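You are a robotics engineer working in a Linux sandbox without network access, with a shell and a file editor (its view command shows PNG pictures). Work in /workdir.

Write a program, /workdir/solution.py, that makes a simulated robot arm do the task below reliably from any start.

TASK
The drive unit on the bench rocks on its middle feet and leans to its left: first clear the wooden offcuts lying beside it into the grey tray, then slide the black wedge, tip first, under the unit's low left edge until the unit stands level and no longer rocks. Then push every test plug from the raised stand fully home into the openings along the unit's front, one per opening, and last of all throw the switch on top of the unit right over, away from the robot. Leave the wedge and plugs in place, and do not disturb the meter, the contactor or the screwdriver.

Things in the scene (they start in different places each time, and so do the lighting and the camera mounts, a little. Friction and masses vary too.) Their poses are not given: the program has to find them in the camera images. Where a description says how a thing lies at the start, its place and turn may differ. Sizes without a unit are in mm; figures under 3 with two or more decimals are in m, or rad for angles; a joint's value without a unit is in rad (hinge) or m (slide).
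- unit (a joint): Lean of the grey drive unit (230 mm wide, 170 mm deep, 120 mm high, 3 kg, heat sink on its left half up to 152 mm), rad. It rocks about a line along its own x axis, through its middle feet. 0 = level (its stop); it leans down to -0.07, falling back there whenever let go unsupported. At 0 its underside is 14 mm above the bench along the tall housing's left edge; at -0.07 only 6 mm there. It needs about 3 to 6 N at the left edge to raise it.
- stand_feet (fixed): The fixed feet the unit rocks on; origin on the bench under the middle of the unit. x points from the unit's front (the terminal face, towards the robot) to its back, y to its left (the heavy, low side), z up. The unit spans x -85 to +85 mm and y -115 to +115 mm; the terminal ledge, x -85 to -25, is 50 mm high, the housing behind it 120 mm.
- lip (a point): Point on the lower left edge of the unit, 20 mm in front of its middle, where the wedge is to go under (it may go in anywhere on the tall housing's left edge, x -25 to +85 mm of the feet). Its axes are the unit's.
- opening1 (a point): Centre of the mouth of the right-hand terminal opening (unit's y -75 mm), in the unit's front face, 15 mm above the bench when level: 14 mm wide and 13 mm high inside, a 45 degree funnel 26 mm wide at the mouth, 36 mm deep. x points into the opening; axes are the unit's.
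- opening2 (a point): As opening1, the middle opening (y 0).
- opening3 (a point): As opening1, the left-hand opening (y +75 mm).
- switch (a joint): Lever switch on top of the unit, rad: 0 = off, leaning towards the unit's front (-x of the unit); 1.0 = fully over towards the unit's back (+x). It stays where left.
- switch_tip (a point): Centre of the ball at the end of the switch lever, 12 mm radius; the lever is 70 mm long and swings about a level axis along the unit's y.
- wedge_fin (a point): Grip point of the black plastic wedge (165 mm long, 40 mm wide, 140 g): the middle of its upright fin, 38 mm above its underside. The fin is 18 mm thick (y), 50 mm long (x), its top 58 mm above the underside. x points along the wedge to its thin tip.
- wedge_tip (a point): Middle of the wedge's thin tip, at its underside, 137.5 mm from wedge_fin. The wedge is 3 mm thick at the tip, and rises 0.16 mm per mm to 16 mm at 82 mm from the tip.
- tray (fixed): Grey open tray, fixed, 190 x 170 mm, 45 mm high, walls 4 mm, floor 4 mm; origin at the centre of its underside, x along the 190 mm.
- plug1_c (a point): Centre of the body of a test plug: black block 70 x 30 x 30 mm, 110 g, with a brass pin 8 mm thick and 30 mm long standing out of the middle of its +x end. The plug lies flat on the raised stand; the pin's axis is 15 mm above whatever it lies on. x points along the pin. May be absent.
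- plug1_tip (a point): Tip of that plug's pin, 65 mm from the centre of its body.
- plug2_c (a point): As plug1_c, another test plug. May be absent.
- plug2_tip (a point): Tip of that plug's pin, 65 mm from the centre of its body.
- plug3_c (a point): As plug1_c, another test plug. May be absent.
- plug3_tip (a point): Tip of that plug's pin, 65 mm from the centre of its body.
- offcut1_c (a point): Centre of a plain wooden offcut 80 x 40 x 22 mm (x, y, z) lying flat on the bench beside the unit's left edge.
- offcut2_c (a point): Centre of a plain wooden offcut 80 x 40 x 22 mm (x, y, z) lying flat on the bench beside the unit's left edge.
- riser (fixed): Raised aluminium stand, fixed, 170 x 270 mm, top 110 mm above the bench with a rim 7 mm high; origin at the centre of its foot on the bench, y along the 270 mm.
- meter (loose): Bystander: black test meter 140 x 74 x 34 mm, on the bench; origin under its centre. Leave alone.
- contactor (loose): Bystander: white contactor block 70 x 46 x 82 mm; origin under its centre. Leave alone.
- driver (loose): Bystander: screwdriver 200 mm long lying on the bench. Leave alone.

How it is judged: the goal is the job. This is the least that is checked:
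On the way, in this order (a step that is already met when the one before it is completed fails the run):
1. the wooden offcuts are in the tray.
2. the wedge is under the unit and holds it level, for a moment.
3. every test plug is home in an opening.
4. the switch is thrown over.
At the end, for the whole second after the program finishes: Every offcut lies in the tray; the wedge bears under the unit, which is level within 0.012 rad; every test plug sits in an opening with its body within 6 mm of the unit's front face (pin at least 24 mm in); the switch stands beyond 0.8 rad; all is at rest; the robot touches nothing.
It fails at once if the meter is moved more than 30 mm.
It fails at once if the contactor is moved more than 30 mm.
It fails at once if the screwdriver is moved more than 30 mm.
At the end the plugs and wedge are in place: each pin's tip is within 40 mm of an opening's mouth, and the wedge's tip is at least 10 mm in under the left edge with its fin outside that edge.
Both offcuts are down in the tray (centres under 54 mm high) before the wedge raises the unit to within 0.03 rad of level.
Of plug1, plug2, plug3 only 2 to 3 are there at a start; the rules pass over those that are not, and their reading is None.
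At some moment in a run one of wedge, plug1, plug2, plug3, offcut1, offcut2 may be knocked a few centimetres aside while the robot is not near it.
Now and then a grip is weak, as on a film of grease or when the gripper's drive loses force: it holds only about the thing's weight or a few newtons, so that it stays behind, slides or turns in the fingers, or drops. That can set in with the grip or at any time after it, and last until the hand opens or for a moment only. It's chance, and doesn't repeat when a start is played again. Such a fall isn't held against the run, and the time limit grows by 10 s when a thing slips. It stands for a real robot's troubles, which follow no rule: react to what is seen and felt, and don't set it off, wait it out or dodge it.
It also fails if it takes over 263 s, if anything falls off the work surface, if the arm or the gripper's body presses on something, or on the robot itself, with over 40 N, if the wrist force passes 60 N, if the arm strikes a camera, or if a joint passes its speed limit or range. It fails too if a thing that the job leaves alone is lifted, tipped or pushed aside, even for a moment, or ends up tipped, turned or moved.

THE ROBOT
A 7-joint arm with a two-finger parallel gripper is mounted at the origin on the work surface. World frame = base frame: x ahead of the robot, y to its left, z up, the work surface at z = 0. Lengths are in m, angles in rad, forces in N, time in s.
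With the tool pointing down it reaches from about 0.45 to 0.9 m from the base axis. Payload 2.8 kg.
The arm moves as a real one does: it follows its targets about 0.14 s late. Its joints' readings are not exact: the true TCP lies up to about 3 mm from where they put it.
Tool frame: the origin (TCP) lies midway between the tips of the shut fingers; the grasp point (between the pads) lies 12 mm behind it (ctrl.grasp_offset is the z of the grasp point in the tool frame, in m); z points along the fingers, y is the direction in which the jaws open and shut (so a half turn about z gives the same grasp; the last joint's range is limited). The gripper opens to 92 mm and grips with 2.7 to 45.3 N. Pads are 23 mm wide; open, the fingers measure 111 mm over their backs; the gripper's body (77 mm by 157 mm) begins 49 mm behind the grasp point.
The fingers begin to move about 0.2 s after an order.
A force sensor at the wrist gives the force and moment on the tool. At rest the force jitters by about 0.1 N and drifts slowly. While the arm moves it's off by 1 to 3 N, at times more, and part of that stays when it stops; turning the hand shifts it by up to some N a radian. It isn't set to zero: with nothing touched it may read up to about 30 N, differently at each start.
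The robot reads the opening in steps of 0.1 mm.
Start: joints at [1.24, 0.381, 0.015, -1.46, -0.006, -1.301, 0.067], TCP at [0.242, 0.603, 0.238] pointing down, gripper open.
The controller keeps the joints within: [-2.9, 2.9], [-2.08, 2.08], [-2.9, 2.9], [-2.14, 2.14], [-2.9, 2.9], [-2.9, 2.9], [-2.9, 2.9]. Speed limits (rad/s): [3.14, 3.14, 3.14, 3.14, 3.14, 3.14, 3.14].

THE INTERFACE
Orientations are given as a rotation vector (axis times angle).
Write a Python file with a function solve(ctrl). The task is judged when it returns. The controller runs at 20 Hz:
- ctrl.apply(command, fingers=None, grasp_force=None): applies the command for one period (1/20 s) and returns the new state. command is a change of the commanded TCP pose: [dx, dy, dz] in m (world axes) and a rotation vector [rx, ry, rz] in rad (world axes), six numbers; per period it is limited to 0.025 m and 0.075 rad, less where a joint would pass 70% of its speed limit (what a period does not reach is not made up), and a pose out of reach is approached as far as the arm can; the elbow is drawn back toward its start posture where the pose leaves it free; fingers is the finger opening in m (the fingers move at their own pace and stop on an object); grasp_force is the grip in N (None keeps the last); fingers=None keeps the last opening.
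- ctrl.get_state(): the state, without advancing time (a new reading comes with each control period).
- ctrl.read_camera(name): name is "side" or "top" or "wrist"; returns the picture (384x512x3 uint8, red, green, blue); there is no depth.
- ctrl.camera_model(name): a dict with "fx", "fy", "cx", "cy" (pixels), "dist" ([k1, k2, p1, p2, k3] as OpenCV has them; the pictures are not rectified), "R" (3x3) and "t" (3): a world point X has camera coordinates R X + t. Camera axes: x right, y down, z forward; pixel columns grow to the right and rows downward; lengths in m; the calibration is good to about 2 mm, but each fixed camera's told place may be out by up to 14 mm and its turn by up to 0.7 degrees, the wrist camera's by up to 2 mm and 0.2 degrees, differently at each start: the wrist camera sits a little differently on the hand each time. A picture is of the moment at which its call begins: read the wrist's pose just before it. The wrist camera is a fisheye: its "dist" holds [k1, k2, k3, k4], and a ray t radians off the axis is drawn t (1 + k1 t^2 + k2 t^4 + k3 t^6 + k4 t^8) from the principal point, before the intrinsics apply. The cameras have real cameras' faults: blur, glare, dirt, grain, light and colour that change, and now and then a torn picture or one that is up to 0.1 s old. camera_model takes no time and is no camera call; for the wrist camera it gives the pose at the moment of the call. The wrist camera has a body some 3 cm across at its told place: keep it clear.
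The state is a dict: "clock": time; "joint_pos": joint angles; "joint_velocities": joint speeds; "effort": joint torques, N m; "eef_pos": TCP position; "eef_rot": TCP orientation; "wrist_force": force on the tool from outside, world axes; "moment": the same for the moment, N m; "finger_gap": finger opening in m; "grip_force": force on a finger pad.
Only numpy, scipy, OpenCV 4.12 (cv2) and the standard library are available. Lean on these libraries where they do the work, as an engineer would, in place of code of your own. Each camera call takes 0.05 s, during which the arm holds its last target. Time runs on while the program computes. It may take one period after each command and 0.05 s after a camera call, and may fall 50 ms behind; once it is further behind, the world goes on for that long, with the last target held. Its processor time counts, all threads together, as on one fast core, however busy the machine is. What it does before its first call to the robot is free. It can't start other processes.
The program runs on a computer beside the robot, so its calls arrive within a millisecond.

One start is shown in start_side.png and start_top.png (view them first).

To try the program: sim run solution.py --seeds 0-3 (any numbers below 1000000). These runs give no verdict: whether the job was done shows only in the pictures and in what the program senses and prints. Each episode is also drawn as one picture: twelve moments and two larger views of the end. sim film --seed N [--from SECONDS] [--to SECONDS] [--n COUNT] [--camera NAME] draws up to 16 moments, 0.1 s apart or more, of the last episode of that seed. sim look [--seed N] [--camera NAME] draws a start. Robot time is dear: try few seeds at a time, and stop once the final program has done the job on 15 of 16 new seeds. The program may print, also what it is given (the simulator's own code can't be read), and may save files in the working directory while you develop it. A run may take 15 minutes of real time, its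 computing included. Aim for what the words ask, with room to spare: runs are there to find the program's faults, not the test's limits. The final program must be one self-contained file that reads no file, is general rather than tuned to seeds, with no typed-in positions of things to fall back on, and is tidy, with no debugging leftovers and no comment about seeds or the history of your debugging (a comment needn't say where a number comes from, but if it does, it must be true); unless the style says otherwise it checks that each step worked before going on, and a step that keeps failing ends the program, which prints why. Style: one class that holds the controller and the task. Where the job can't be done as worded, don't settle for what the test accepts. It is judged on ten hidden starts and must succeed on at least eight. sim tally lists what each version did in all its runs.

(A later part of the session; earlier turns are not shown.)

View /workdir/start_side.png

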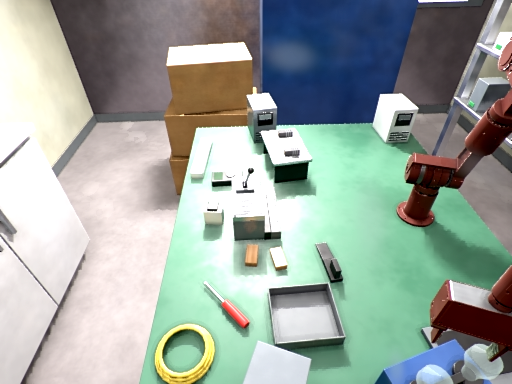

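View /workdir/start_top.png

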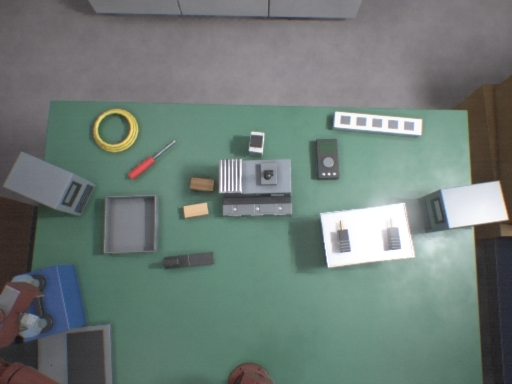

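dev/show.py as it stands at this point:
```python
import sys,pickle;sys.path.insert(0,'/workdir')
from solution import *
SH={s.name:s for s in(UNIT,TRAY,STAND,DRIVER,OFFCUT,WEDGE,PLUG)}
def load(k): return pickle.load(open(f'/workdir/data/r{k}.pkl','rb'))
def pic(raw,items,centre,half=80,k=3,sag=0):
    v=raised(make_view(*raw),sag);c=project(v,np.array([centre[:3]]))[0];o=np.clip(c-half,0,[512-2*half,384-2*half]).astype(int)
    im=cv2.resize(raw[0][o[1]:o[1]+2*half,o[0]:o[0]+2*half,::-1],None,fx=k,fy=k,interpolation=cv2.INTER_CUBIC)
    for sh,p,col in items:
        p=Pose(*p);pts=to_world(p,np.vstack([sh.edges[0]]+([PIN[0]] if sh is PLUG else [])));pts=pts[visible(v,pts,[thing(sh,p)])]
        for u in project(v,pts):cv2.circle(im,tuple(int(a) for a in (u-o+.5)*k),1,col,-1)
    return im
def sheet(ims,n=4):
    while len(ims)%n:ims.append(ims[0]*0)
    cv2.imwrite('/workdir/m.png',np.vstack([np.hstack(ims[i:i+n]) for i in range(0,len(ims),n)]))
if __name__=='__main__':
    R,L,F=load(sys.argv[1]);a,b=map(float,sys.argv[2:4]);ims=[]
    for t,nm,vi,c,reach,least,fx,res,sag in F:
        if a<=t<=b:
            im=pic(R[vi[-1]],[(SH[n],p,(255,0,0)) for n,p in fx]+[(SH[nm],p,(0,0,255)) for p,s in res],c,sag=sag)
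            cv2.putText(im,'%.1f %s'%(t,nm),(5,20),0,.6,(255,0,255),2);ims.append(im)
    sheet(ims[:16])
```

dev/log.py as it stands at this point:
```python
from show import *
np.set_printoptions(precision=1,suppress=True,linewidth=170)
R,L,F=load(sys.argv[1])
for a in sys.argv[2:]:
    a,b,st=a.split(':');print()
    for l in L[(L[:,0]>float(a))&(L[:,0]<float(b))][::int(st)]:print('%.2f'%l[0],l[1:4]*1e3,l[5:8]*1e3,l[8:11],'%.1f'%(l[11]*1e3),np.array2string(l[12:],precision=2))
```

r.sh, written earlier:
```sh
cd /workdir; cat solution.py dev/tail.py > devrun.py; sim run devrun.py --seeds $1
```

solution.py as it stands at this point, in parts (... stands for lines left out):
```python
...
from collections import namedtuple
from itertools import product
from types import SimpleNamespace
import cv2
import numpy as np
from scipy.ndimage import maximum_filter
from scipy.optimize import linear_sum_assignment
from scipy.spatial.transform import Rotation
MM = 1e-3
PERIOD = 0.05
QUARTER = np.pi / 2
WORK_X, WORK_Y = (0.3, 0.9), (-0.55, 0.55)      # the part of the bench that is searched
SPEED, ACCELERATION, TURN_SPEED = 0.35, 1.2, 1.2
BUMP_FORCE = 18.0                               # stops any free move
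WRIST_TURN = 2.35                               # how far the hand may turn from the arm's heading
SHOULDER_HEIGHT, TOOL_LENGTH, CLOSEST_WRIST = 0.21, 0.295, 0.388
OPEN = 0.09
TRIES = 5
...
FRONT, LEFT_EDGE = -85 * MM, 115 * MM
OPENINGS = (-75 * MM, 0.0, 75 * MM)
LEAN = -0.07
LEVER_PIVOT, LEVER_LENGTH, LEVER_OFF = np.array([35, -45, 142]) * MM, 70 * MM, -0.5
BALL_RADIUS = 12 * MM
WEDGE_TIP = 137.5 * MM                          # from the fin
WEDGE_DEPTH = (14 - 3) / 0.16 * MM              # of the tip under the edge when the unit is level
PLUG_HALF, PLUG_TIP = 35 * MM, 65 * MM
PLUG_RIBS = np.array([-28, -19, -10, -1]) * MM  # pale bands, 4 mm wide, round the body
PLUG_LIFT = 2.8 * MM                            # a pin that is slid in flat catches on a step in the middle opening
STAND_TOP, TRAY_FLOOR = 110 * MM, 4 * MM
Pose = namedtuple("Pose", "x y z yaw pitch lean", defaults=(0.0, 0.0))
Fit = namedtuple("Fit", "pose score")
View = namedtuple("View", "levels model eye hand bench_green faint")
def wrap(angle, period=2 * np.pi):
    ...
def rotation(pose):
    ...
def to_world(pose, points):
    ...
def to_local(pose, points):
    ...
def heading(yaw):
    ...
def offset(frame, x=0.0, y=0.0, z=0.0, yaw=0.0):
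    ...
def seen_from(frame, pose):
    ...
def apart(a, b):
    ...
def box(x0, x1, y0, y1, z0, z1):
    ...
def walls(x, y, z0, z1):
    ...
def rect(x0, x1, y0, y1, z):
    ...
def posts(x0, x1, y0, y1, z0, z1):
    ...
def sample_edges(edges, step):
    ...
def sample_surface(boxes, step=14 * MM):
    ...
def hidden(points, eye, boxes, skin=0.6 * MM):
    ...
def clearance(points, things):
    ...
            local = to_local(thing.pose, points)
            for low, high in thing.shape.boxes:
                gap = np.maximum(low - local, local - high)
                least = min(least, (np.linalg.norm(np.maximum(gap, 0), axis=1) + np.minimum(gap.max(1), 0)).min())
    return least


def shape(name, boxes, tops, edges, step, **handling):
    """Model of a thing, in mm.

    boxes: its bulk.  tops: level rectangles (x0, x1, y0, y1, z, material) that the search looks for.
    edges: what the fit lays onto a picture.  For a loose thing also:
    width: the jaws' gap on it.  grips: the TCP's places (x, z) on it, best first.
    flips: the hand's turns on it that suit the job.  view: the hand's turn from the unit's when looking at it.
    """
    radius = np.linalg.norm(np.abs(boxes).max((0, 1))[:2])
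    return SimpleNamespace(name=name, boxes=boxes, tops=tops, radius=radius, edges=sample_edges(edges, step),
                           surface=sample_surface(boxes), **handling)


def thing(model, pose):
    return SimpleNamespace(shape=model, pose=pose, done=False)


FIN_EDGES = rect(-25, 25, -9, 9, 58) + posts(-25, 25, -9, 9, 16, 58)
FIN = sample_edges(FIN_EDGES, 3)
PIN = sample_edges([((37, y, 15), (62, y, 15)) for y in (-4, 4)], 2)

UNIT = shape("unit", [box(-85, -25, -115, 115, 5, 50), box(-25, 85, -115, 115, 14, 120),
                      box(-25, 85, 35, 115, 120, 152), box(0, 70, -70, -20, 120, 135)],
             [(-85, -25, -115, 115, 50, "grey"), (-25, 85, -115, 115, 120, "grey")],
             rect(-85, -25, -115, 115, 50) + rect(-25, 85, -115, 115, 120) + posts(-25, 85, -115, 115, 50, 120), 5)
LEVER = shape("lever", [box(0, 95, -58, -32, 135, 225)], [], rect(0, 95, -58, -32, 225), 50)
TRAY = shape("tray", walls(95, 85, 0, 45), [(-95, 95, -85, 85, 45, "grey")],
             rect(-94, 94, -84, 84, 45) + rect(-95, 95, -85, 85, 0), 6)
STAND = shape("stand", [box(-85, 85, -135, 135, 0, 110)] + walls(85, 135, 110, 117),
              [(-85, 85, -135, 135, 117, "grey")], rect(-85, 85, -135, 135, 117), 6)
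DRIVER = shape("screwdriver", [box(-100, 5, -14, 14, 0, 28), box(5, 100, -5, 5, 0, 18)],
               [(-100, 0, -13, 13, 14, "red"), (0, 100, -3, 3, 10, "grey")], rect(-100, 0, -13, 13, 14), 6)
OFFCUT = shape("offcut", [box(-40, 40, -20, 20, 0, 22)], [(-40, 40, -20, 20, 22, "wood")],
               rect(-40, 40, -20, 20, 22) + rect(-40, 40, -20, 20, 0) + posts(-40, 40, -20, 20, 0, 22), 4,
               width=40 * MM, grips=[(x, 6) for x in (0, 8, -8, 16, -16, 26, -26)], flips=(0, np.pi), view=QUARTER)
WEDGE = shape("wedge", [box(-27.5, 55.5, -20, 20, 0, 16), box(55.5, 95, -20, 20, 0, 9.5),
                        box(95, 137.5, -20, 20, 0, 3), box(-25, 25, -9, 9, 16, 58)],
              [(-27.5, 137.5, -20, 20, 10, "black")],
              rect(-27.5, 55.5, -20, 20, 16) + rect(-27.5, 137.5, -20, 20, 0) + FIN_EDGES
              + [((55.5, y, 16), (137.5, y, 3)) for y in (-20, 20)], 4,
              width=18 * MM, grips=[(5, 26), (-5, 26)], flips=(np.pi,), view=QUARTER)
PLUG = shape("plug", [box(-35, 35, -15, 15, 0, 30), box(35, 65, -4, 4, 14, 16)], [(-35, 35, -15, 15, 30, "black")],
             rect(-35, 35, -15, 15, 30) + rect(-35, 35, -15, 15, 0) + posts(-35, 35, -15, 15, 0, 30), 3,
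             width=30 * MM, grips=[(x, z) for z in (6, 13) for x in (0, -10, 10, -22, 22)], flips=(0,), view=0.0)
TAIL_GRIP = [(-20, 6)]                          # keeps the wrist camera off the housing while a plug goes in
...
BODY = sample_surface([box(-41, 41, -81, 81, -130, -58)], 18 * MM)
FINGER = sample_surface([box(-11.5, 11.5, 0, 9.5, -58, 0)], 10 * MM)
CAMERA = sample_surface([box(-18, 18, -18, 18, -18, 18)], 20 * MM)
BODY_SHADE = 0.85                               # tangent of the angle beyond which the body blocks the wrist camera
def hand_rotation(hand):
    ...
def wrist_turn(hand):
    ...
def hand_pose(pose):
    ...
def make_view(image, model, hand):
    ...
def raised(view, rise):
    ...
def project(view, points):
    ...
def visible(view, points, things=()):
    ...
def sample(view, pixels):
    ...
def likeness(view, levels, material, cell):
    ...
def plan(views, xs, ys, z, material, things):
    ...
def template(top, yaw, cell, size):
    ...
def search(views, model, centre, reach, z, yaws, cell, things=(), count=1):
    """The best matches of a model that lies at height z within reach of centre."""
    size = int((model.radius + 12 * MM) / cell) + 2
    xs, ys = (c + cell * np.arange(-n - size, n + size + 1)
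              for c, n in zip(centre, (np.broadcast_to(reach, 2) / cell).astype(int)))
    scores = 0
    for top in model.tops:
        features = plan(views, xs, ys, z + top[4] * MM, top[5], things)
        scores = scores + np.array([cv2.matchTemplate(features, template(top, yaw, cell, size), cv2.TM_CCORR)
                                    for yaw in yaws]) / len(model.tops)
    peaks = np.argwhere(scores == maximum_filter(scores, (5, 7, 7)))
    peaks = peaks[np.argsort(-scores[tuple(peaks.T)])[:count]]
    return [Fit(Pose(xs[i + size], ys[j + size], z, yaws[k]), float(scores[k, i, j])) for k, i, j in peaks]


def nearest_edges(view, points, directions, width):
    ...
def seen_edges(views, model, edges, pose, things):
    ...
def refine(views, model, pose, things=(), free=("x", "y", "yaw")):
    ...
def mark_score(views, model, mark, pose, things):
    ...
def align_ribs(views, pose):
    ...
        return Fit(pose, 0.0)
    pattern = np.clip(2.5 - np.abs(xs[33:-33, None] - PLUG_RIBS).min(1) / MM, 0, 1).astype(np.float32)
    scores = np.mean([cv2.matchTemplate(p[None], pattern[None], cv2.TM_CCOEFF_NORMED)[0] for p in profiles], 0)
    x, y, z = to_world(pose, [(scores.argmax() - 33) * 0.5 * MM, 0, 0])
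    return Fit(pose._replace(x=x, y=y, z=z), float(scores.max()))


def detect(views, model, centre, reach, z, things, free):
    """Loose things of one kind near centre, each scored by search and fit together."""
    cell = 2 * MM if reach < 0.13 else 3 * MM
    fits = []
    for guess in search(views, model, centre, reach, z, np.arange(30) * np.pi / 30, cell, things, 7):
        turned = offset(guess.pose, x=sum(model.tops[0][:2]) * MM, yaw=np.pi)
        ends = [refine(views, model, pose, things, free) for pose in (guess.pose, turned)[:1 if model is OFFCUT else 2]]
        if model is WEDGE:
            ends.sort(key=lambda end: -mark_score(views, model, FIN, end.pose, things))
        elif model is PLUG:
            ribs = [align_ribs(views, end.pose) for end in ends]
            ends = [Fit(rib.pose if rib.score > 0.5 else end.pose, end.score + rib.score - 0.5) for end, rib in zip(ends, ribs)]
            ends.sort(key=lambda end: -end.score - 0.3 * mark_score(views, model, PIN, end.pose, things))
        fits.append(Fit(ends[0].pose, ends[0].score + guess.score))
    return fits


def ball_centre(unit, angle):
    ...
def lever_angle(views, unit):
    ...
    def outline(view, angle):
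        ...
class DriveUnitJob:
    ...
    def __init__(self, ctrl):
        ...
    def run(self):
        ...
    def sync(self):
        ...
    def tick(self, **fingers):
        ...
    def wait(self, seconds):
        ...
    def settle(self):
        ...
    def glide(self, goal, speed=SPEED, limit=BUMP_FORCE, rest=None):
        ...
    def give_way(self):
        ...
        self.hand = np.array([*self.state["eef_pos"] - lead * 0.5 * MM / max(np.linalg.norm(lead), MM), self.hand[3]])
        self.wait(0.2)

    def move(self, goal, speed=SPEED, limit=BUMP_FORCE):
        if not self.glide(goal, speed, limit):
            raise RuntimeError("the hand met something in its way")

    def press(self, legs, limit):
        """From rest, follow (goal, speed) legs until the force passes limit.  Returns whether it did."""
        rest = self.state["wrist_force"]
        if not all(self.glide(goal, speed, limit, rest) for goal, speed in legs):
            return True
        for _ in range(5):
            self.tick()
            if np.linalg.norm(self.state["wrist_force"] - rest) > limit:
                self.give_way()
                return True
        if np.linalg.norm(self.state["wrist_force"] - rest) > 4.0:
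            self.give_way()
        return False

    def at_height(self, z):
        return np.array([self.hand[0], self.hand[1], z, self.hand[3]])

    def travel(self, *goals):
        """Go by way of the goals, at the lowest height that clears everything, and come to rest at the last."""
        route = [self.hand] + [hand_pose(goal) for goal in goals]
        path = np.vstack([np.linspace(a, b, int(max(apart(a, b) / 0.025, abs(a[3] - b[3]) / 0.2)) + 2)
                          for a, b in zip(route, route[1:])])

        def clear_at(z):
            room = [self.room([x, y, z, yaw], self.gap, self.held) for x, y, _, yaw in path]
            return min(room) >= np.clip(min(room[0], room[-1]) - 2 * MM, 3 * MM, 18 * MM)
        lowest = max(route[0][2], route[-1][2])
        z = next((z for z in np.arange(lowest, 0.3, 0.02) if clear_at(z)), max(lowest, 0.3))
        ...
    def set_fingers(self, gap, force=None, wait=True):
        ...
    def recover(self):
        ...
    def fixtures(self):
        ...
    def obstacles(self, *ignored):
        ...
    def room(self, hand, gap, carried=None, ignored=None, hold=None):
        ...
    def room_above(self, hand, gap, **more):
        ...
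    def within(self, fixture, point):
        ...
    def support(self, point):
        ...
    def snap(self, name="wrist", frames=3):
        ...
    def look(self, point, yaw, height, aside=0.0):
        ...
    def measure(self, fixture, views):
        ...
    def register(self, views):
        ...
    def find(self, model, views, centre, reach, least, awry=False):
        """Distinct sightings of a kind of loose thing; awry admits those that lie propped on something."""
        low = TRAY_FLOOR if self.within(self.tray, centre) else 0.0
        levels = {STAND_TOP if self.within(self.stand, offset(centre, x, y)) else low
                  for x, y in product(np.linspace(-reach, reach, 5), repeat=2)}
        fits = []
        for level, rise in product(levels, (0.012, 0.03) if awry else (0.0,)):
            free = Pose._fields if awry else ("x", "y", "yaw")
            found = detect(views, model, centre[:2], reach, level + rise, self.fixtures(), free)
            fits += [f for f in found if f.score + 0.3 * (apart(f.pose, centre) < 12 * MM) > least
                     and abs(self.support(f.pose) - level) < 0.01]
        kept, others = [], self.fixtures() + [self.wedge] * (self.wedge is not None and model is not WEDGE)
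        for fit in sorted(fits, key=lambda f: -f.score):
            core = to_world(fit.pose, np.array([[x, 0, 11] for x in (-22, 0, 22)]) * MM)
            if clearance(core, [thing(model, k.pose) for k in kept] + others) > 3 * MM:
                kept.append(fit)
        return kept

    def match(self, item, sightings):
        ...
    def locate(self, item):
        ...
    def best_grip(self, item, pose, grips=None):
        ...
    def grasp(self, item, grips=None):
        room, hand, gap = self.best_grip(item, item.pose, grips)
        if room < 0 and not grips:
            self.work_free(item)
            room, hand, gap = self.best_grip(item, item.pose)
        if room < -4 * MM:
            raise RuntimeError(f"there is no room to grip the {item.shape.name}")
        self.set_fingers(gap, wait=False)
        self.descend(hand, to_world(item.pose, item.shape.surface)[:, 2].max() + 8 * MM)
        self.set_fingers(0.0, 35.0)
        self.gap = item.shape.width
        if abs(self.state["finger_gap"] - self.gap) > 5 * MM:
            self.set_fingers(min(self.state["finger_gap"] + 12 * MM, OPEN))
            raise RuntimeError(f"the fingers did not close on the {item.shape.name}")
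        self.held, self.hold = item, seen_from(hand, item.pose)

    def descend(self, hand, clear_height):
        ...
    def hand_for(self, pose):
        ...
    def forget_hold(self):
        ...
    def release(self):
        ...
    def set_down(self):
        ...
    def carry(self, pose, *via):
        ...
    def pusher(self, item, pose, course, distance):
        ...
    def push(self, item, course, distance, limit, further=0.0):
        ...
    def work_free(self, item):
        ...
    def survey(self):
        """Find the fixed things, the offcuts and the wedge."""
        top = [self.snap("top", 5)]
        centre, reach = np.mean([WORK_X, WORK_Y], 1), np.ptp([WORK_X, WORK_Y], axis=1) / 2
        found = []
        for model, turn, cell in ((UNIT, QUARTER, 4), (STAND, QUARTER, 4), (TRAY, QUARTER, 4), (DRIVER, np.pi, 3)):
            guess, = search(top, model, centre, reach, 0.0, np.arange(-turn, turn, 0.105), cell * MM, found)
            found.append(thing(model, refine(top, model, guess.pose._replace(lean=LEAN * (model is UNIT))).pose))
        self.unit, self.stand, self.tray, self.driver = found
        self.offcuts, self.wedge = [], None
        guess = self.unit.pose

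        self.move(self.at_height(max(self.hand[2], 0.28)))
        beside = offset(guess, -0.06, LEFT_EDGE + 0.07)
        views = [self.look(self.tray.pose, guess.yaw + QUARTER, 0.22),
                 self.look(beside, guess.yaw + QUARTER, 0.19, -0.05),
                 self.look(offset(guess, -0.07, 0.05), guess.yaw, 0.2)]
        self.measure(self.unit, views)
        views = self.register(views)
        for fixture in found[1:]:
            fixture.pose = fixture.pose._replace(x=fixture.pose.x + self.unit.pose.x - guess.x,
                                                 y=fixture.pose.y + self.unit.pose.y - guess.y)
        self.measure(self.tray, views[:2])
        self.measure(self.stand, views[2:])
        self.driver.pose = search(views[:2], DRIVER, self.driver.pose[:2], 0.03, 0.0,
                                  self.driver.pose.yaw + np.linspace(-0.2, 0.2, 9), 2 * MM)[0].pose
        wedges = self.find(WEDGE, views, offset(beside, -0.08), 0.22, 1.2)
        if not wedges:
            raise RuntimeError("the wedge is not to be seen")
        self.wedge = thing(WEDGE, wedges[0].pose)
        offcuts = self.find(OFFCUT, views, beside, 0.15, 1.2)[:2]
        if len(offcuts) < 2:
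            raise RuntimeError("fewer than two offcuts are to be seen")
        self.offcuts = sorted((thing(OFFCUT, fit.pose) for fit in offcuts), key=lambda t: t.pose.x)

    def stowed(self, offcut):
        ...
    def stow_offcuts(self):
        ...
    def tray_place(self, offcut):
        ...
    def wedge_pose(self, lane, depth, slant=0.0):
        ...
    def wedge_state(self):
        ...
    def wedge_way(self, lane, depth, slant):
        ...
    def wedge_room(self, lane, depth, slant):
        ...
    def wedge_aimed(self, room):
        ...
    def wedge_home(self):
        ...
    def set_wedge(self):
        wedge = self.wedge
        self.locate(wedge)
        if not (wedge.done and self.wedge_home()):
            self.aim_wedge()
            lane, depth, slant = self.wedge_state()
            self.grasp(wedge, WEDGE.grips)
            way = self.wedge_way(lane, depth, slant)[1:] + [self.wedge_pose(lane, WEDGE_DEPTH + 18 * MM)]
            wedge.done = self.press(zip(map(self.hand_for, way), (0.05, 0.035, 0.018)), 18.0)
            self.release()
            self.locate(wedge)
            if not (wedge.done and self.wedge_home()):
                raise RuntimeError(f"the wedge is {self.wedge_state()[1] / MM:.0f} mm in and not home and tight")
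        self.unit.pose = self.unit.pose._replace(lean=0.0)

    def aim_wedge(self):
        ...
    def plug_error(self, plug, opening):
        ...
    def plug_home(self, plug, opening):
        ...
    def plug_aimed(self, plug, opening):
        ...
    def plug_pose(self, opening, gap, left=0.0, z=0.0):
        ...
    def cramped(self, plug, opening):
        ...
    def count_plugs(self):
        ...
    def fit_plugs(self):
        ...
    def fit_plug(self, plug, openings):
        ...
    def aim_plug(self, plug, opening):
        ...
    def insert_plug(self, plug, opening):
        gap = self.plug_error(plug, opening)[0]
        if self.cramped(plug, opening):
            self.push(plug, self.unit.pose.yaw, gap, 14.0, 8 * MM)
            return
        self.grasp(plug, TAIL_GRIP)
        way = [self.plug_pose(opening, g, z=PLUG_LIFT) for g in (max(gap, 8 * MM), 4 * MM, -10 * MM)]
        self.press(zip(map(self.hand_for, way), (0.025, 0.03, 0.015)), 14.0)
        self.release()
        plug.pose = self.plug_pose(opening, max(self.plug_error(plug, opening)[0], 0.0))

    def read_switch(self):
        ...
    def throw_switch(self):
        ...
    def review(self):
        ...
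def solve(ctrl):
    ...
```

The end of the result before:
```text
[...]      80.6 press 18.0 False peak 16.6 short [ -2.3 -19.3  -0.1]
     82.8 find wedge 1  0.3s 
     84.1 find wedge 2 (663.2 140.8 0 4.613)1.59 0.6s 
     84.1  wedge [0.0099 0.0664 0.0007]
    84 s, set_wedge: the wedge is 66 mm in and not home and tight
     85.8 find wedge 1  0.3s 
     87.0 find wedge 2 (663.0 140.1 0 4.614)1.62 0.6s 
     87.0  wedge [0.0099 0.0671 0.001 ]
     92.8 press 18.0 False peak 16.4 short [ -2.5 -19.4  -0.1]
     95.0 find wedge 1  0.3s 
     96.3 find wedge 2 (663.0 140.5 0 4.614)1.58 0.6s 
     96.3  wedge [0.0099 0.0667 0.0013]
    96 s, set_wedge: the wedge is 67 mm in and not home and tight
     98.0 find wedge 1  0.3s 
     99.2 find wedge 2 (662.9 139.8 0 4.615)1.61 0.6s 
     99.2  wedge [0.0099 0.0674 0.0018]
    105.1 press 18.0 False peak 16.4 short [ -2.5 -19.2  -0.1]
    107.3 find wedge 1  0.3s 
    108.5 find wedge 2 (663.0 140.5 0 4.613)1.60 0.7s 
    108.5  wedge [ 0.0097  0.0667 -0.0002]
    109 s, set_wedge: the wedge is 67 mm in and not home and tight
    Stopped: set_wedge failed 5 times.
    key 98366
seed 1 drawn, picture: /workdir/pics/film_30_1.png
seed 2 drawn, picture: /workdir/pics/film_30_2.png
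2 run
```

```bash
cd /workdir; python3 dev/show.py 6157 33 92; python3 dev/log.py 6157 50.5:53.8:6;  python3 dev/log.py 98366 52.5:56.2:6
```

View /workdir/m.png

View /workdir/pics/film_30_1.png

```text

50.55 [653.1 259.6  26. ] [651.7 267.3  24. ] [ 1.  -2.5 -0.2] 17.9 [ 0.42  0.67  0.03 -1.5  -0.03 -0.97 -1.22]
50.85 [654.9 244.7  26. ] [653.9 249.5  24.5] [ 1.2 -3.4 -3.1] 17.9 [ 0.4   0.66  0.03 -1.51 -0.02 -0.97 -1.25]
51.15 [656.4 231.6  26. ] [655.8 238.6  26.1] [-0.1  1.9 -2.4] 17.9 [ 0.39  0.65  0.03 -1.52 -0.02 -0.96 -1.27]
51.45 [657.7 221.2  26. ] [656.8 228.4  26.1] [ 0.4  0.7 -3. ] 17.9 [ 0.37  0.65  0.03 -1.53 -0.02 -0.96 -1.29]
51.75 [659.  210.8  26. ] [658.8 214.5  25.8] [ 0.7  0.2 -3.8] 17.9 [ 0.36  0.65  0.02 -1.54 -0.02 -0.96 -1.3 ]
52.05 [660.1 202.2  26. ] [660.2 203.7  25.8] [ 0.4 -0.7 -4.9] 17.9 [ 0.34  0.64  0.02 -1.54 -0.02 -0.96 -1.32]
52.35 [660.7 196.8  26. ] [660.8 198.5  25.9] [ 0.9 -0.7 -5.2] 17.9 [ 0.34  0.64  0.02 -1.54 -0.02 -0.96 -1.32]
52.65 [661.3 191.5  26. ] [661.4 193.2  25.9] [ 0.8 -1.1 -5.7] 17.9 [ 0.33  0.64  0.02 -1.55 -0.02 -0.95 -1.33]
52.95 [661.9 186.1  26. ] [661.4 192.9  26.1] [ 0.9  6.  -6.5] 17.9 [ 0.33  0.64  0.02 -1.55 -0.01 -0.95 -1.34]
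53.25 [662.5 180.7  26. ] [661.4 192.8  26.1] [ 1.1 10.2 -6.6] 17.9 [ 0.32  0.64  0.02 -1.55 -0.01 -0.95 -1.34]
53.55 [663.2 175.4  26. ] [661.1 192.5  26.1] [ 0.1 13.8 -6.5] 17.9 [ 0.32  0.64  0.03 -1.55 -0.01 -0.95 -1.35]

52.51 [670.2 210.8  26. ] [671.6 218.5  26.1] [-0.2  0.2 -0.2] 17.9 [ 0.35  0.67  0.03 -1.5  -0.02 -0.97 -1.08]
52.81 [668.7 195.9  26. ] [671.2 208.6  26.1] [0.2 1.9 0.3] 17.9 [ 0.34  0.66  0.03 -1.51 -0.02 -0.96 -1.1 ]
53.11 [667.2 181.   26. ] [669.6 194.4  26.1] [0.9 1.9 0.2] 17.9 [ 0.32  0.65  0.03 -1.53 -0.02 -0.96 -1.12]
53.41 [665.9 168.6  26. ] [668.1 184.5  26.1] [ 1.4  7.2 -0.8] 17.9 [ 0.31  0.64  0.03 -1.54 -0.01 -0.95 -1.15]
53.71 [664.8 158.1  26. ] [666.8 175.9  26.1] [ 1.5  6.9 -0.3] 17.9 [ 0.29  0.64  0.03 -1.55 -0.01 -0.94 -1.16]
54.01 [663.8 147.7  26. ] [665.8 165.7  26.1] [ 1.2  6.4 -0.5] 17.9 [ 0.28  0.63  0.03 -1.56 -0.01 -0.94 -1.18]
54.31 [663.  140.8  26. ] [665.  156.2  26.1] [ 0.9  6.3 -0.4] 17.9 [ 0.27  0.63  0.03 -1.57 -0.01 -0.94 -1.19]
54.61 [662.5 135.4  26. ] [664.5 150.8  26.1] [ 0.9  6.4 -0.3] 17.9 [ 0.26  0.62  0.02 -1.58 -0.01 -0.93 -1.2 ]
54.91 [662. 130.  26.] [664.  145.3  26.1] [ 0.6  6.2 -0.3] 17.9 [ 0.26  0.62  0.02 -1.58 -0.01 -0.93 -1.2 ]
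55.21 [661.4 124.6  26. ] [663.6 139.7  26.1] [ 0.6  6.1 -0.1] 17.9 [ 0.25  0.62  0.02 -1.58 -0.01 -0.93 -1.21]
55.51 [660.9 119.3  26. ] [663.3 136.7  26.1] [ 1.9 10.2 -1.2] 17.9 [ 0.24  0.62  0.02 -1.59 -0.   -0.93 -1.22]
55.81 [660.5 115.6  26. ] [663.1 136.3  26.1] [ 3.5 14.7 -2.6] 17.9 [ 0.24  0.61  0.02 -1.59 -0.   -0.92 -1.23]
56.11 [663.1 136.8  26.1] [663.1 136.4  26.1] [ 3.6  3.4 -4.4] 17.9 [ 0.24  0.61  0.02 -1.59 -0.01 -0.93 -1.22]
```

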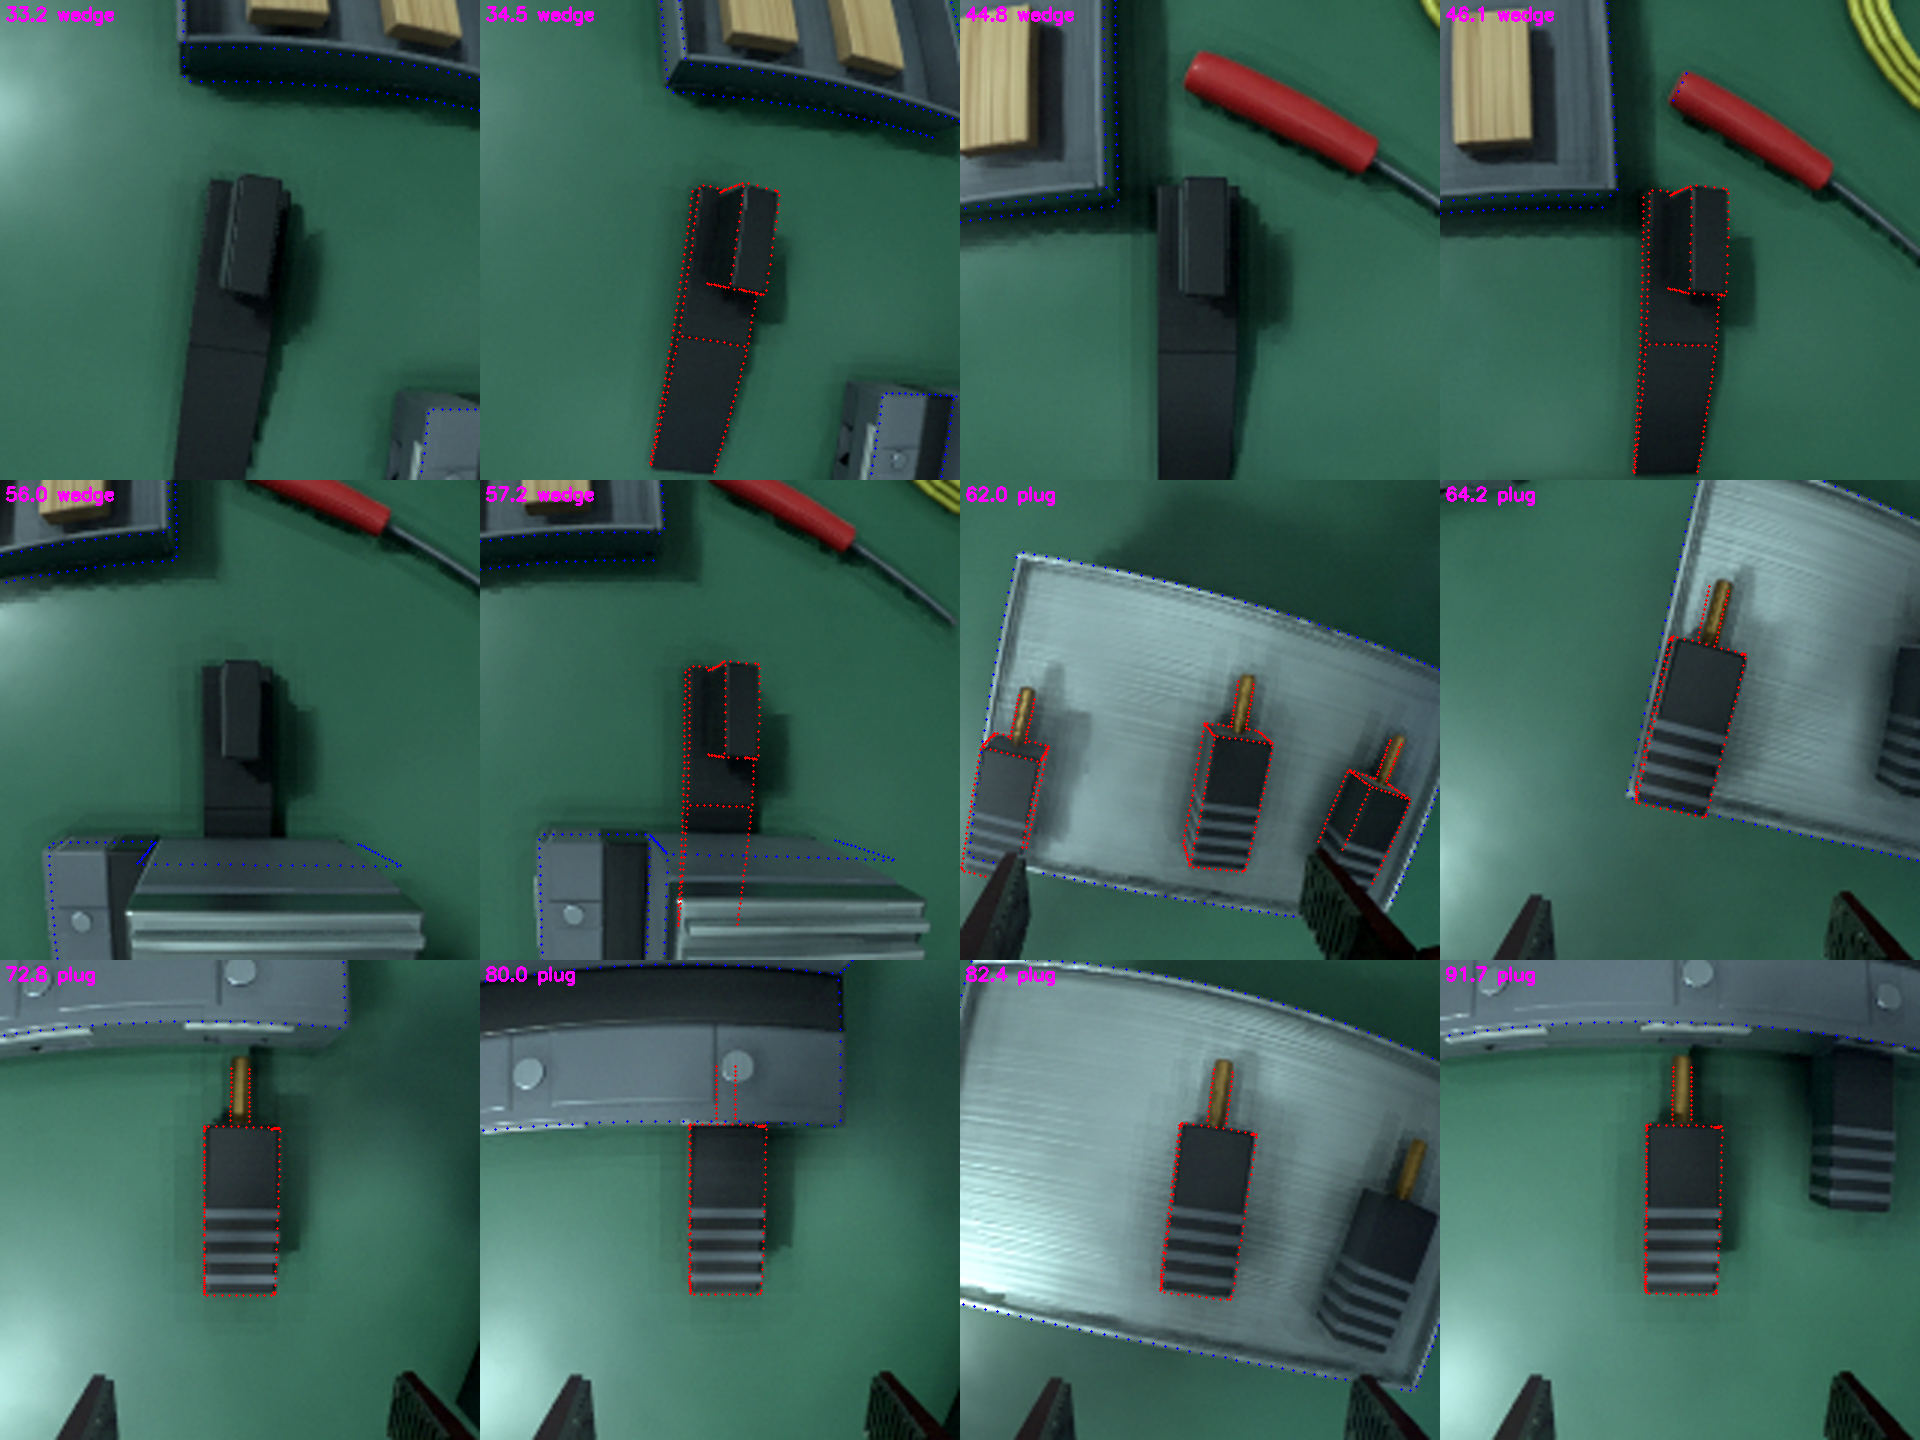

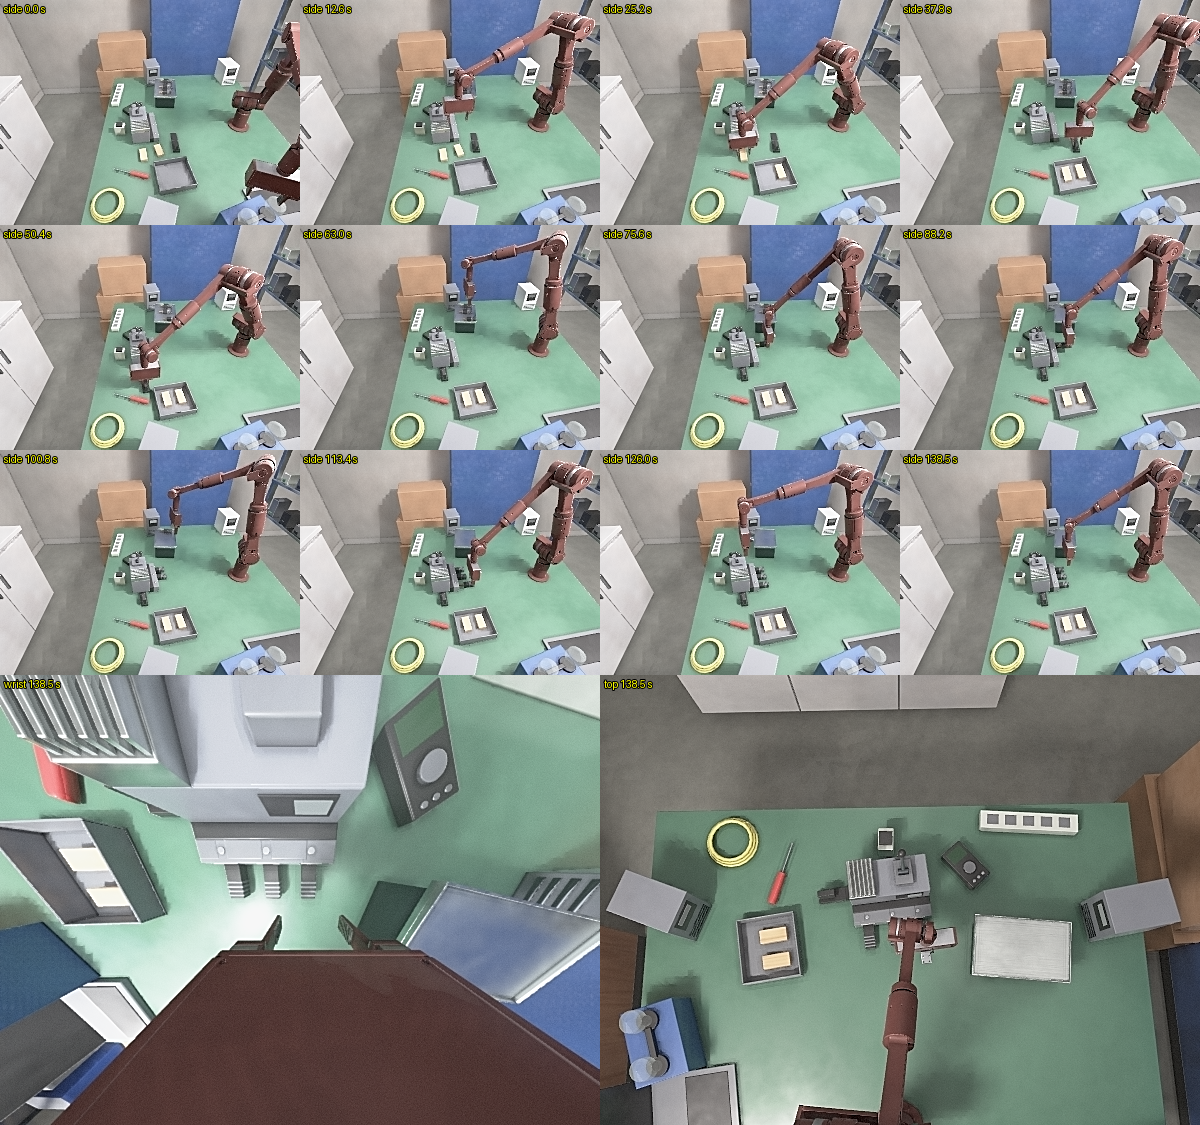

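```bash
cd /workdir; cat > dev/ed.py <<'E'
s=open('/workdir/solution.py').read()
def rep(a,b):
    global s
    assert s.count(a)==1,(a,s.count(a)); s=s.replace(a,b)
def between(a,b,new):
    global s
    i=s.index(a);j=s.index(b,i);s=s[:i]+new+s[j:]
def save(): open('/workdir/solution.py','w').write(s)
E
cd dev; python3 - <<'E'
from ed import *
between('    def press','    def at_height','''    def press(self, legs, limit):
        """From rest, follow (goal, speed) legs until the force passes limit.  Returns whether it did."""
        rest = self.state["wrist_force"]
        for goal, speed in legs:
            forward = (goal - self.hand) * [1, 1, 1, 0]
            if not self.glide(goal, speed, limit, rest):
                return True
        forward /= max(np.linalg.norm(forward), 1e-9)
        # The arm yields under load, so the command goes on past the goal until the hand itself is there.
        for n in range(60):
            if n >= 4:
                if (goal[:3] - self.state["eef_pos"]) @ forward[:3] < 2 * MM:
                    break
                self.hand = self.hand + forward * speed * PERIOD
            self.tick()
            if np.linalg.norm(self.state["wrist_force"] - rest) > limit:
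                self.give_way()
                return True
        if np.linalg.norm(self.state["wrist_force"] - rest) > 4.0:
            self.give_way()
        return False

''')
rep('[(-27.5, 137.5, -20, 20, 10, "black")]','[(-82.5, 82.5, -20, 20, 10, "black")]')
rep("flips=(np.pi,), view=QUARTER)","flips=(np.pi,), view=QUARTER, middle=55 * MM)")
rep("def shape(name, boxes, tops, edges, step, **handling):","def shape(name, boxes, tops, edges, step, middle=0.0, **handling):")
rep('''    boxes: its bulk.  tops: level rectangles (x0, x1, y0, y1, z, material) that the search looks for.
    edges:''','''    boxes: its bulk.  tops: level rectangles (x0, x1, y0, y1, z, material) that the search looks for,
    about the point that lies middle (m) along its x.  edges:''')
rep("surface=sample_surface(boxes), **handling)","surface=sample_surface(boxes), middle=middle, **handling)")
rep("    size = int((model.radius + 12 * MM) / cell) + 2\n","    size = int((max(np.hypot(x, y) for top in model.tops for x in top[:2] for y in top[2:4]) + 12) * MM / cell) + 2\n")
rep('''    for guess in search(views, model, centre, reach, z, np.arange(30) * np.pi / 30, cell, things, 7):
        turned = offset(guess.pose, x=sum(model.tops[0][:2]) * MM, yaw=np.pi)
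        ends = [refine(views, model, pose, things, free) for pose in (guess.pose, turned)[:1 if model is OFFCUT else 2]]
''','''    middle = offset(centre, model.middle)[:2]
    for guess in search(views, model, middle, reach, z, np.arange(30) * np.pi / 30, cell, things, 7):
        ends = [refine(views, model, offset(offset(guess.pose, yaw=turn), -model.middle), things, free)
                for turn in ((0,) if model is OFFCUT else (0, np.pi))]
''')
rep("detect(views, model, centre[:2], reach","detect(views, model, centre, reach")
rep("self.find(WEDGE, views, offset(beside, -0.08), 0.22, 1.2)","self.find(WEDGE, views, offset(beside, -0.12), 0.22, 1.2)")
rep("        self.measure(self.stand, views[2:])\n","")
rep("self.held, self.hold = item, seen_from(hand, item.pose)",'self.held, self.hold = item, seen_from([*self.state["eef_pos"], hand[3]], item.pose)._replace(y=0.0)')
rep('''[self.wedge_pose(lane, WEDGE_DEPTH + 18 * MM)]
            wedge.done = self.press(zip(map(self.hand_for, way), (0.05, 0.035, 0.018)), 18.0)''','''[self.wedge_pose(lane, WEDGE_DEPTH + 10 * MM)]
            hands = [self.hand_for(offset(pose, z=-0.4 * MM)) for pose in way]      # bearing on the bench
            wedge.done = self.press(zip(hands, (0.05, 0.04, 0.022)), 18.0)''')
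rep("4 * MM, -10 * MM)]","4 * MM, -7 * MM)]")
save()
E
sed -i 's/\(s.say(.press.,limit,r,.peak %.1f.%pk\).*/\1)/' tail.py
sh ../r.sh 2-5 | grep -v "find offcut 1 (\|press 4.0"
```

```text
seed 2: ran (131.4 s, 7.25 s of it while the program computed)
  peaks (forces smoothed over 0.04 s; joint_speed as a share of its limit): {'wrist_N': 18.24, 'joint_speed': 0.39}
  printed:
      9.3 meas unit (634.8 -42.4 0 -0.102)
      9.3 meas tray (481.9 389.5 0 0.090)
      9.3 find wedge 3 (433.9 226.7 0 4.963)1.99 0.6s 
      9.3 find offcut 3 (683.8 154.4 0 1.528)2.35 (583.6 175.1 0 1.652)2.33 0.3s 
     34.2 find wedge 1 (433.9 228.6 0 4.964)2.10 0.3s 
     34.2  wedge [-0.1775 -0.0067  0.3526]
     44.0 find wedge 1 (671.5 222.1 0 4.614)2.35 0.2s 
     44.0  wedge [ 0.0101 -0.0153  0.0021]
     51.0 press 18.0 True peak 18.5
     53.2 find wedge 1 (663.3 139.6 0 4.629)1.66 0.2s 
     53.2  wedge [0.011  0.0676 0.0168]
     57.5 meas stand (499.6 -325.5 0 0.058)
     57.5 find plug 2 (496.6 -323.8 110 0.231)1.95 (479.0 -245.3 110 6.187)1.92 (486.5 -409.3 110 0.074)1.90 0.7s 
     59.3 find plug 1 (479.2 -245.9 110 6.187)2.26 0.3s 
     67.9 find plug 1 (453.1 -100.7 0 6.176)2.13 0.2s 
     67.9  plug err [ 0.0574 -0.0045 -0.0141] unit (637.0 -38.9 0 -0.093) 0.0 sag 6.1
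     73.9 press 14.0 True peak 14.4
     75.5 find plug 1 (507.5 -102.6 0 6.203)2.02 0.2s 
     75.5  plug err [0.0012 0.0002 0.0102] unit (635.1 -38.4 0 -0.090) 0.0 sag 3.8
     78.0 find plug 1 (496.5 -324.0 110 0.231)2.34 0.2s 
     87.3 find plug 1 (478.2 -24.9 0 6.169)2.13 0.2s 
     87.3  plug err [ 0.038  -0.0006 -0.029 ] unit (635.5 -39.6 0 -0.085) 0.0 sag 3.7
     92.7 press 14.0 True peak 15.3
     94.3 find plug 1 (514.4 -29.2 0 6.187)2.15 0.2s 
     94.3  plug err [ 0.0011 -0.0011 -0.0069] unit (635.1 -39.3 0 -0.089) 0.0 sag 3.0
     97.1 find plug 1 (486.5 -408.6 110 0.073)2.34 0.3s 
    106.8 find plug 1 (485.5 49.0 0 6.185)2.17 0.2s 
    106.8  plug err [ 0.0376 -0.0007 -0.0099] unit (635.9 -39.5 0 -0.088) 0.0 sag 3.0
    112.2 press 14.0 True peak 14.1
    113.8 find plug 1 (522.8 44.4 0 6.185)2.11 0.2s 
    113.8  plug err [-0.0009 -0.0015 -0.0086] unit (634.9 -40.0 0 -0.089) 0.0 sag 1.8
    118.8 press 10.0 True peak 13.0
    121.5 switch 1.0000000000000002
    124.2 find wedge 1 (664.6 141.4 0 4.614)1.64 0.2s 
    124.2  wedge [ 0.0129  0.0692 -0.0089]
    127.1 find plug 1 (514.4 -29.1 0 6.186)2.13 0.2s 
    127.1  plug err [ 0.0012 -0.001  -0.0079] unit (635.1 -39.4 0 -0.090) 0.0 sag 3.0
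    128.3 find plug 1 (507.7 -102.6 0 6.198)1.92 0.2s 
    128.3  plug err [ 0.0006 -0.0001  0.0029] unit (634.4 -38.2 0 -0.088) 0.0 sag 3.0
    129.8 find plug 1 (522.4 44.9 0 6.197)2.11 0.2s 
    129.8  plug err [-0.0003  0.0001  0.0046] unit (634.9 -40.4 0 -0.090) 0.0 sag 2.2
    Job done after 130 s.
    key 98366
seed 3: ran (113.47 s, 6.88 s of it while the program computed)
  peaks (forces smoothed over 0.04 s; joint_speed as a share of its limit): {'wrist_N': 18.53, 'joint_speed': 0.59}
  printed:
      9.4 meas unit (560.2 -72.9 0 0.025)
      9.4 meas tray (407.7 368.4 0 0.047)
      9.4 find wedge 3 (393.7 211.8 0 4.895)2.14 0.6s 
      9.4 find offcut 3 (486.3 118.9 0 1.807)2.49 (578.3 133.5 0 1.707)2.35 0.3s 
     33.4 find wedge 1 (394.1 214.0 0 4.894)2.24 0.3s 
     33.4  wedge [-0.1315 -0.0407  0.1569]
     42.1 find wedge 1 (563.5 194.1 0 4.740)2.27 0.2s 
     42.1  wedge [ 0.01   -0.0145  0.0031]
     48.9 press 18.0 True peak 18.7
     51.1 find wedge 1 (567.0 113.8 0 4.744)1.51 0.2s 
     51.1  wedge [0.0116 0.0659 0.0072]
     55.4 meas stand (464.6 -391.4 0 -0.246)
     55.4 find plug 2 (469.2 -308.4 110 6.117)2.19 (436.3 -469.4 110 -0.050)1.88 0.7s 
     57.2 find plug 1 (469.3 -309.4 110 6.127)2.26 0.3s 
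     66.9 find plug 1 (402.7 -76.9 0 0.019)2.22 0.2s 
     66.9  plug err [ 0.0403 -0.003  -0.0042] unit (562.8 -70.5 0 0.023) 0.0 sag 3.5
     72.5 press 14.0 True peak 15.6
     74.0 find plug 1 (439.8 -73.5 0 0.047)1.98 0.2s 
     74.0  plug err [0.002  0.     0.0271] unit (561.7 -69.3 0 0.020) 0.0 sag 2.0
     77.1 find plug 1 (436.5 -469.2 110 -0.056)2.30 0.3s 
     89.8 find plug 1 (402.4 3.3 0 0.019)2.22 0.2s 
     89.8  plug err [ 0.0381  0.0018 -0.0029] unit (562.1 -70.3 0 0.022) 0.0 sag 3.1
     95.2 press 14.0 True peak 14.9
     96.8 find plug 1 (438.7 2.0 0 0.041)1.87 0.2s 
     96.8  plug err [0.0013 0.0008 0.0188] unit (561.6 -69.9 0 0.022) 0.0 sag 2.0
    101.8 press 10.0 True peak 11.7
    104.7 switch 1.0000000000000002
    107.3 find wedge 1 (567.0 112.9 0 4.741)1.49 0.2s 
    107.3  wedge [0.0099 0.0698 0.007 ]
    110.4 find plug 1 (440.1 -74.1 0 0.047)1.91 0.2s 
    110.4  plug err [0.0019 0.     0.0234] unit (562.0 -69.7 0 0.024) 0.0 sag 2.2
    111.9 find plug 1 (439.6 0.4 0 0.019)1.81 0.2s 
    111.9  plug err [ 0.0006 -0.0016 -0.0045] unit (561.9 -70.5 0 0.023) 0.0 sag 1.4
    Job done after 112 s.
    key 19751
seed 4: ran (112.0 s, 7.15 s of it while the program computed)
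  peaks (forces smoothed over 0.04 s; joint_speed as a share of its limit): {'wrist_N': 19.0, 'joint_speed': 0.5}
  printed:
      9.2 meas unit (608.2 22.5 0 -0.095)
      9.2 meas tray (477.8 446.6 0 0.145)
      9.2 find wedge 3 (408.5 252.8 0 5.193)1.95 0.7s 
      9.2 find offcut 3 (560.6 232.8 0 1.516)2.46 (651.4 230.7 0 1.536)2.42 0.3s 
     33.4 find wedge 1 (407.7 256.7 0 5.193)2.21 0.2s 
     33.4  wedge [-0.1572  0.0173  0.5779]
     43.4 find wedge 1 (643.7 284.8 0 4.617)2.31 0.2s 
     43.4  wedge [ 0.0096 -0.0141  0.0019]
     50.4 press 18.0 True peak 18.5
     52.5 find wedge 1 (634.6 205.4 0 4.617)1.60 0.2s 
     52.5  wedge [0.008  0.0659 0.0017]
     57.0 meas stand (485.8 -351.8 0 0.003)
     57.0 find plug 2 (470.5 -268.2 110 6.174)2.21 (461.6 -431.3 110 0.193)2.15 0.7s 
     58.8 find plug 1 (470.9 -268.8 110 6.182)2.50 0.3s 
     68.2 find plug 1 (451.7 35.5 0 6.169)2.14 0.2s 
     68.2  plug err [ 0.0386 -0.0046 -0.0183] unit (609.9 23.7 0 -0.095) 0.0 sag 4.7
     73.6 press 14.0 True peak 16.5
     75.2 find plug 1 (488.1 35.9 0 6.194)2.05 0.2s 
     75.2  plug err [0.0021 0.001  0.0067] unit (609.6 23.6 0 -0.096) 0.0 sag 4.6
     78.3 find plug 1 (461.8 -431.2 110 0.182)2.53 0.3s 
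     88.7 find plug 1 (459.8 113.9 0 6.200)2.20 0.2s 
     88.7  plug err [0.0383 0.0013 0.0123] unit (610.2 23.6 0 -0.095) 0.0 sag 4.3
     94.1 press 14.0 True peak 15.4
     95.7 find plug 1 (496.5 110.5 0 6.199)2.07 0.2s 
     95.7  plug err [0.0012 0.0018 0.0151] unit (609.7 23.2 0 -0.099) 0.0 sag 3.7
    100.8 press 10.0 True peak 13.2
    103.3 switch 1.0000000000000002
    106.1 find wedge 1 (635.1 204.9 0 4.622)1.62 0.2s 
    106.1  wedge [0.0079 0.0691 0.008 ]
    109.0 find plug 1 (488.2 35.1 0 6.179)1.96 0.2s 
    109.0  plug err [ 0.0023 -0.0006 -0.0071] unit (609.9 23.4 0 -0.097) 0.0 sag 4.6
    110.4 find plug 1 (496.8 109.4 0 6.170)2.04 0.2s 
    110.4  plug err [ 0.001  -0.0012 -0.0145] unit (609.8 23.1 0 -0.099) 0.0 sag 3.7
    Job done after 110 s.
    key 50684
seed 5: ran (139.82 s, 8.02 s of it while the program computed)
  peaks (forces smoothed over 0.04 s; joint_speed as a share of its limit): {'wrist_N': 18.33, 'joint_speed': 0.57}
  printed:
      9.2 meas unit (595.6 34.6 0 -0.040)
      9.2 meas tray (460.8 441.7 0 0.241)
      9.2 find wedge 3 (426.0 267.1 0 4.815)2.20 0.7s 
      9.2 find offcut 3 (540.0 228.9 0 1.508)2.27 (628.3 232.0 0 1.411)2.26 0.3s 
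     33.8 find wedge 1 (424.9 269.5 0 4.818)2.44 0.2s 
     33.8  wedge [-0.163   0.0222  0.1433]
    38 s, set_wedge: the wedge slipped out of the fingers
     39.1 find wedge 1 (422.8 269.2 0 4.815)2.44 0.2s 
     39.1  wedge [-0.1654  0.0226  0.1405]
     48.5 find wedge 1 (615.2 299.8 0 4.677)2.32 0.2s 
     48.5  wedge [ 0.0098 -0.014   0.0021]
     55.5 press 18.0 True peak 18.1
     57.7 find wedge 1 (612.1 220.5 0 4.686)1.78 0.2s 
     57.7  wedge [0.0102 0.0653 0.0117]
     62.3 meas stand (478.3 -394.5 0 0.126)
     62.3 find plug 2 (479.8 -478.9 110 0.052)2.29 (445.0 -315.6 110 6.218)2.19 (475.6 -398.9 110 0.277)2.13 0.7s 
     64.1 find plug 1 (445.1 -316.0 110 6.222)2.49 0.3s 
     73.7 find plug 1 (434.9 -35.7 0 -0.047)2.25 0.2s 
     73.7  plug err [ 0.0382 -0.0059  0.0057] unit (597.2 37.0 0 -0.053) 0.0 sag 4.2
     79.2 press 14.0 True peak 14.1
     80.8 find plug 1 (472.1 -32.4 0 -0.057)2.29 0.2s 
     80.8  plug err [ 0.0012 -0.0011 -0.0034] unit (597.1 36.9 0 -0.053) 0.0 sag 4.3
     83.6 find plug 1 (475.4 -399.3 110 0.279)2.59 0.2s 
     93.9 find plug 1 (440.6 44.8 0 6.236)2.27 0.2s 
     93.9  plug err [0.0368 0.0015 0.0017] unit (597.1 35.8 0 -0.049) 0.0 sag 3.3
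     99.1 press 14.0 True peak 15.4
    100.7 find plug 1 (475.8 41.3 0 -0.044)2.29 0.2s 
    100.7  plug err [0.0014 0.0001 0.0066] unit (597.0 35.6 0 -0.050) 0.0 sag 3.7
    104.0 find plug 1 (479.5 -479.3 110 0.033)2.56 0.3s 
    114.5 find plug 1 (444.0 118.0 0 -0.051)2.18 0.2s 
    114.5  plug err [ 0.0369 -0.0001 -0.004 ] unit (597.2 35.5 0 -0.047) 0.0 sag 2.5
    119.9 press 14.0 True peak 14.7
    121.5 find plug 1 (480.3 115.6 0 -0.043)2.13 0.2s 
    121.5  plug err [ 0.0004 -0.0001  0.0084] unit (596.8 35.2 0 -0.051) 0.0 sag 2.5
    126.5 press 10.0 True peak 13.3
    129.1 switch 1.0000000000000002
    131.8 find wedge 1 (612.3 220.3 0 4.673)1.69 0.2s 
    131.8  wedge [0.0068 0.0669 0.0118]
    134.7 find plug 1 (480.2 115.1 0 -0.061)2.13 0.2s 
    134.7  plug err [ 0.0008 -0.0013 -0.0093] unit (597.0 34.7 0 -0.052) 0.0 sag 2.7
    136.8 find plug 1 (472.3 -32.5 0 -0.054)2.28 0.2s 
    136.8  plug err [ 0.001  -0.0006 -0.0017] unit (597.0 36.5 0 -0.053) 0.0 sag 4.3
    138.2 find plug 1 (475.9 41.0 0 -0.048)2.32 0.2s 
    138.2  plug err [ 0.0013 -0.0003  0.0021] unit (597.0 35.3 0 -0.050) 0.0 sag 3.8
    Job done after 138 s.
    key 9464
seed 2 drawn, picture: /workdir/pics/film_34_2.png
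seed 3 drawn, picture: /workdir/pics/film_34_3.png
seed 4 drawn, picture: /workdir/pics/film_34_4.png
seed 5 drawn, picture: /workdir/pics/film_34_5.png
4 run
```

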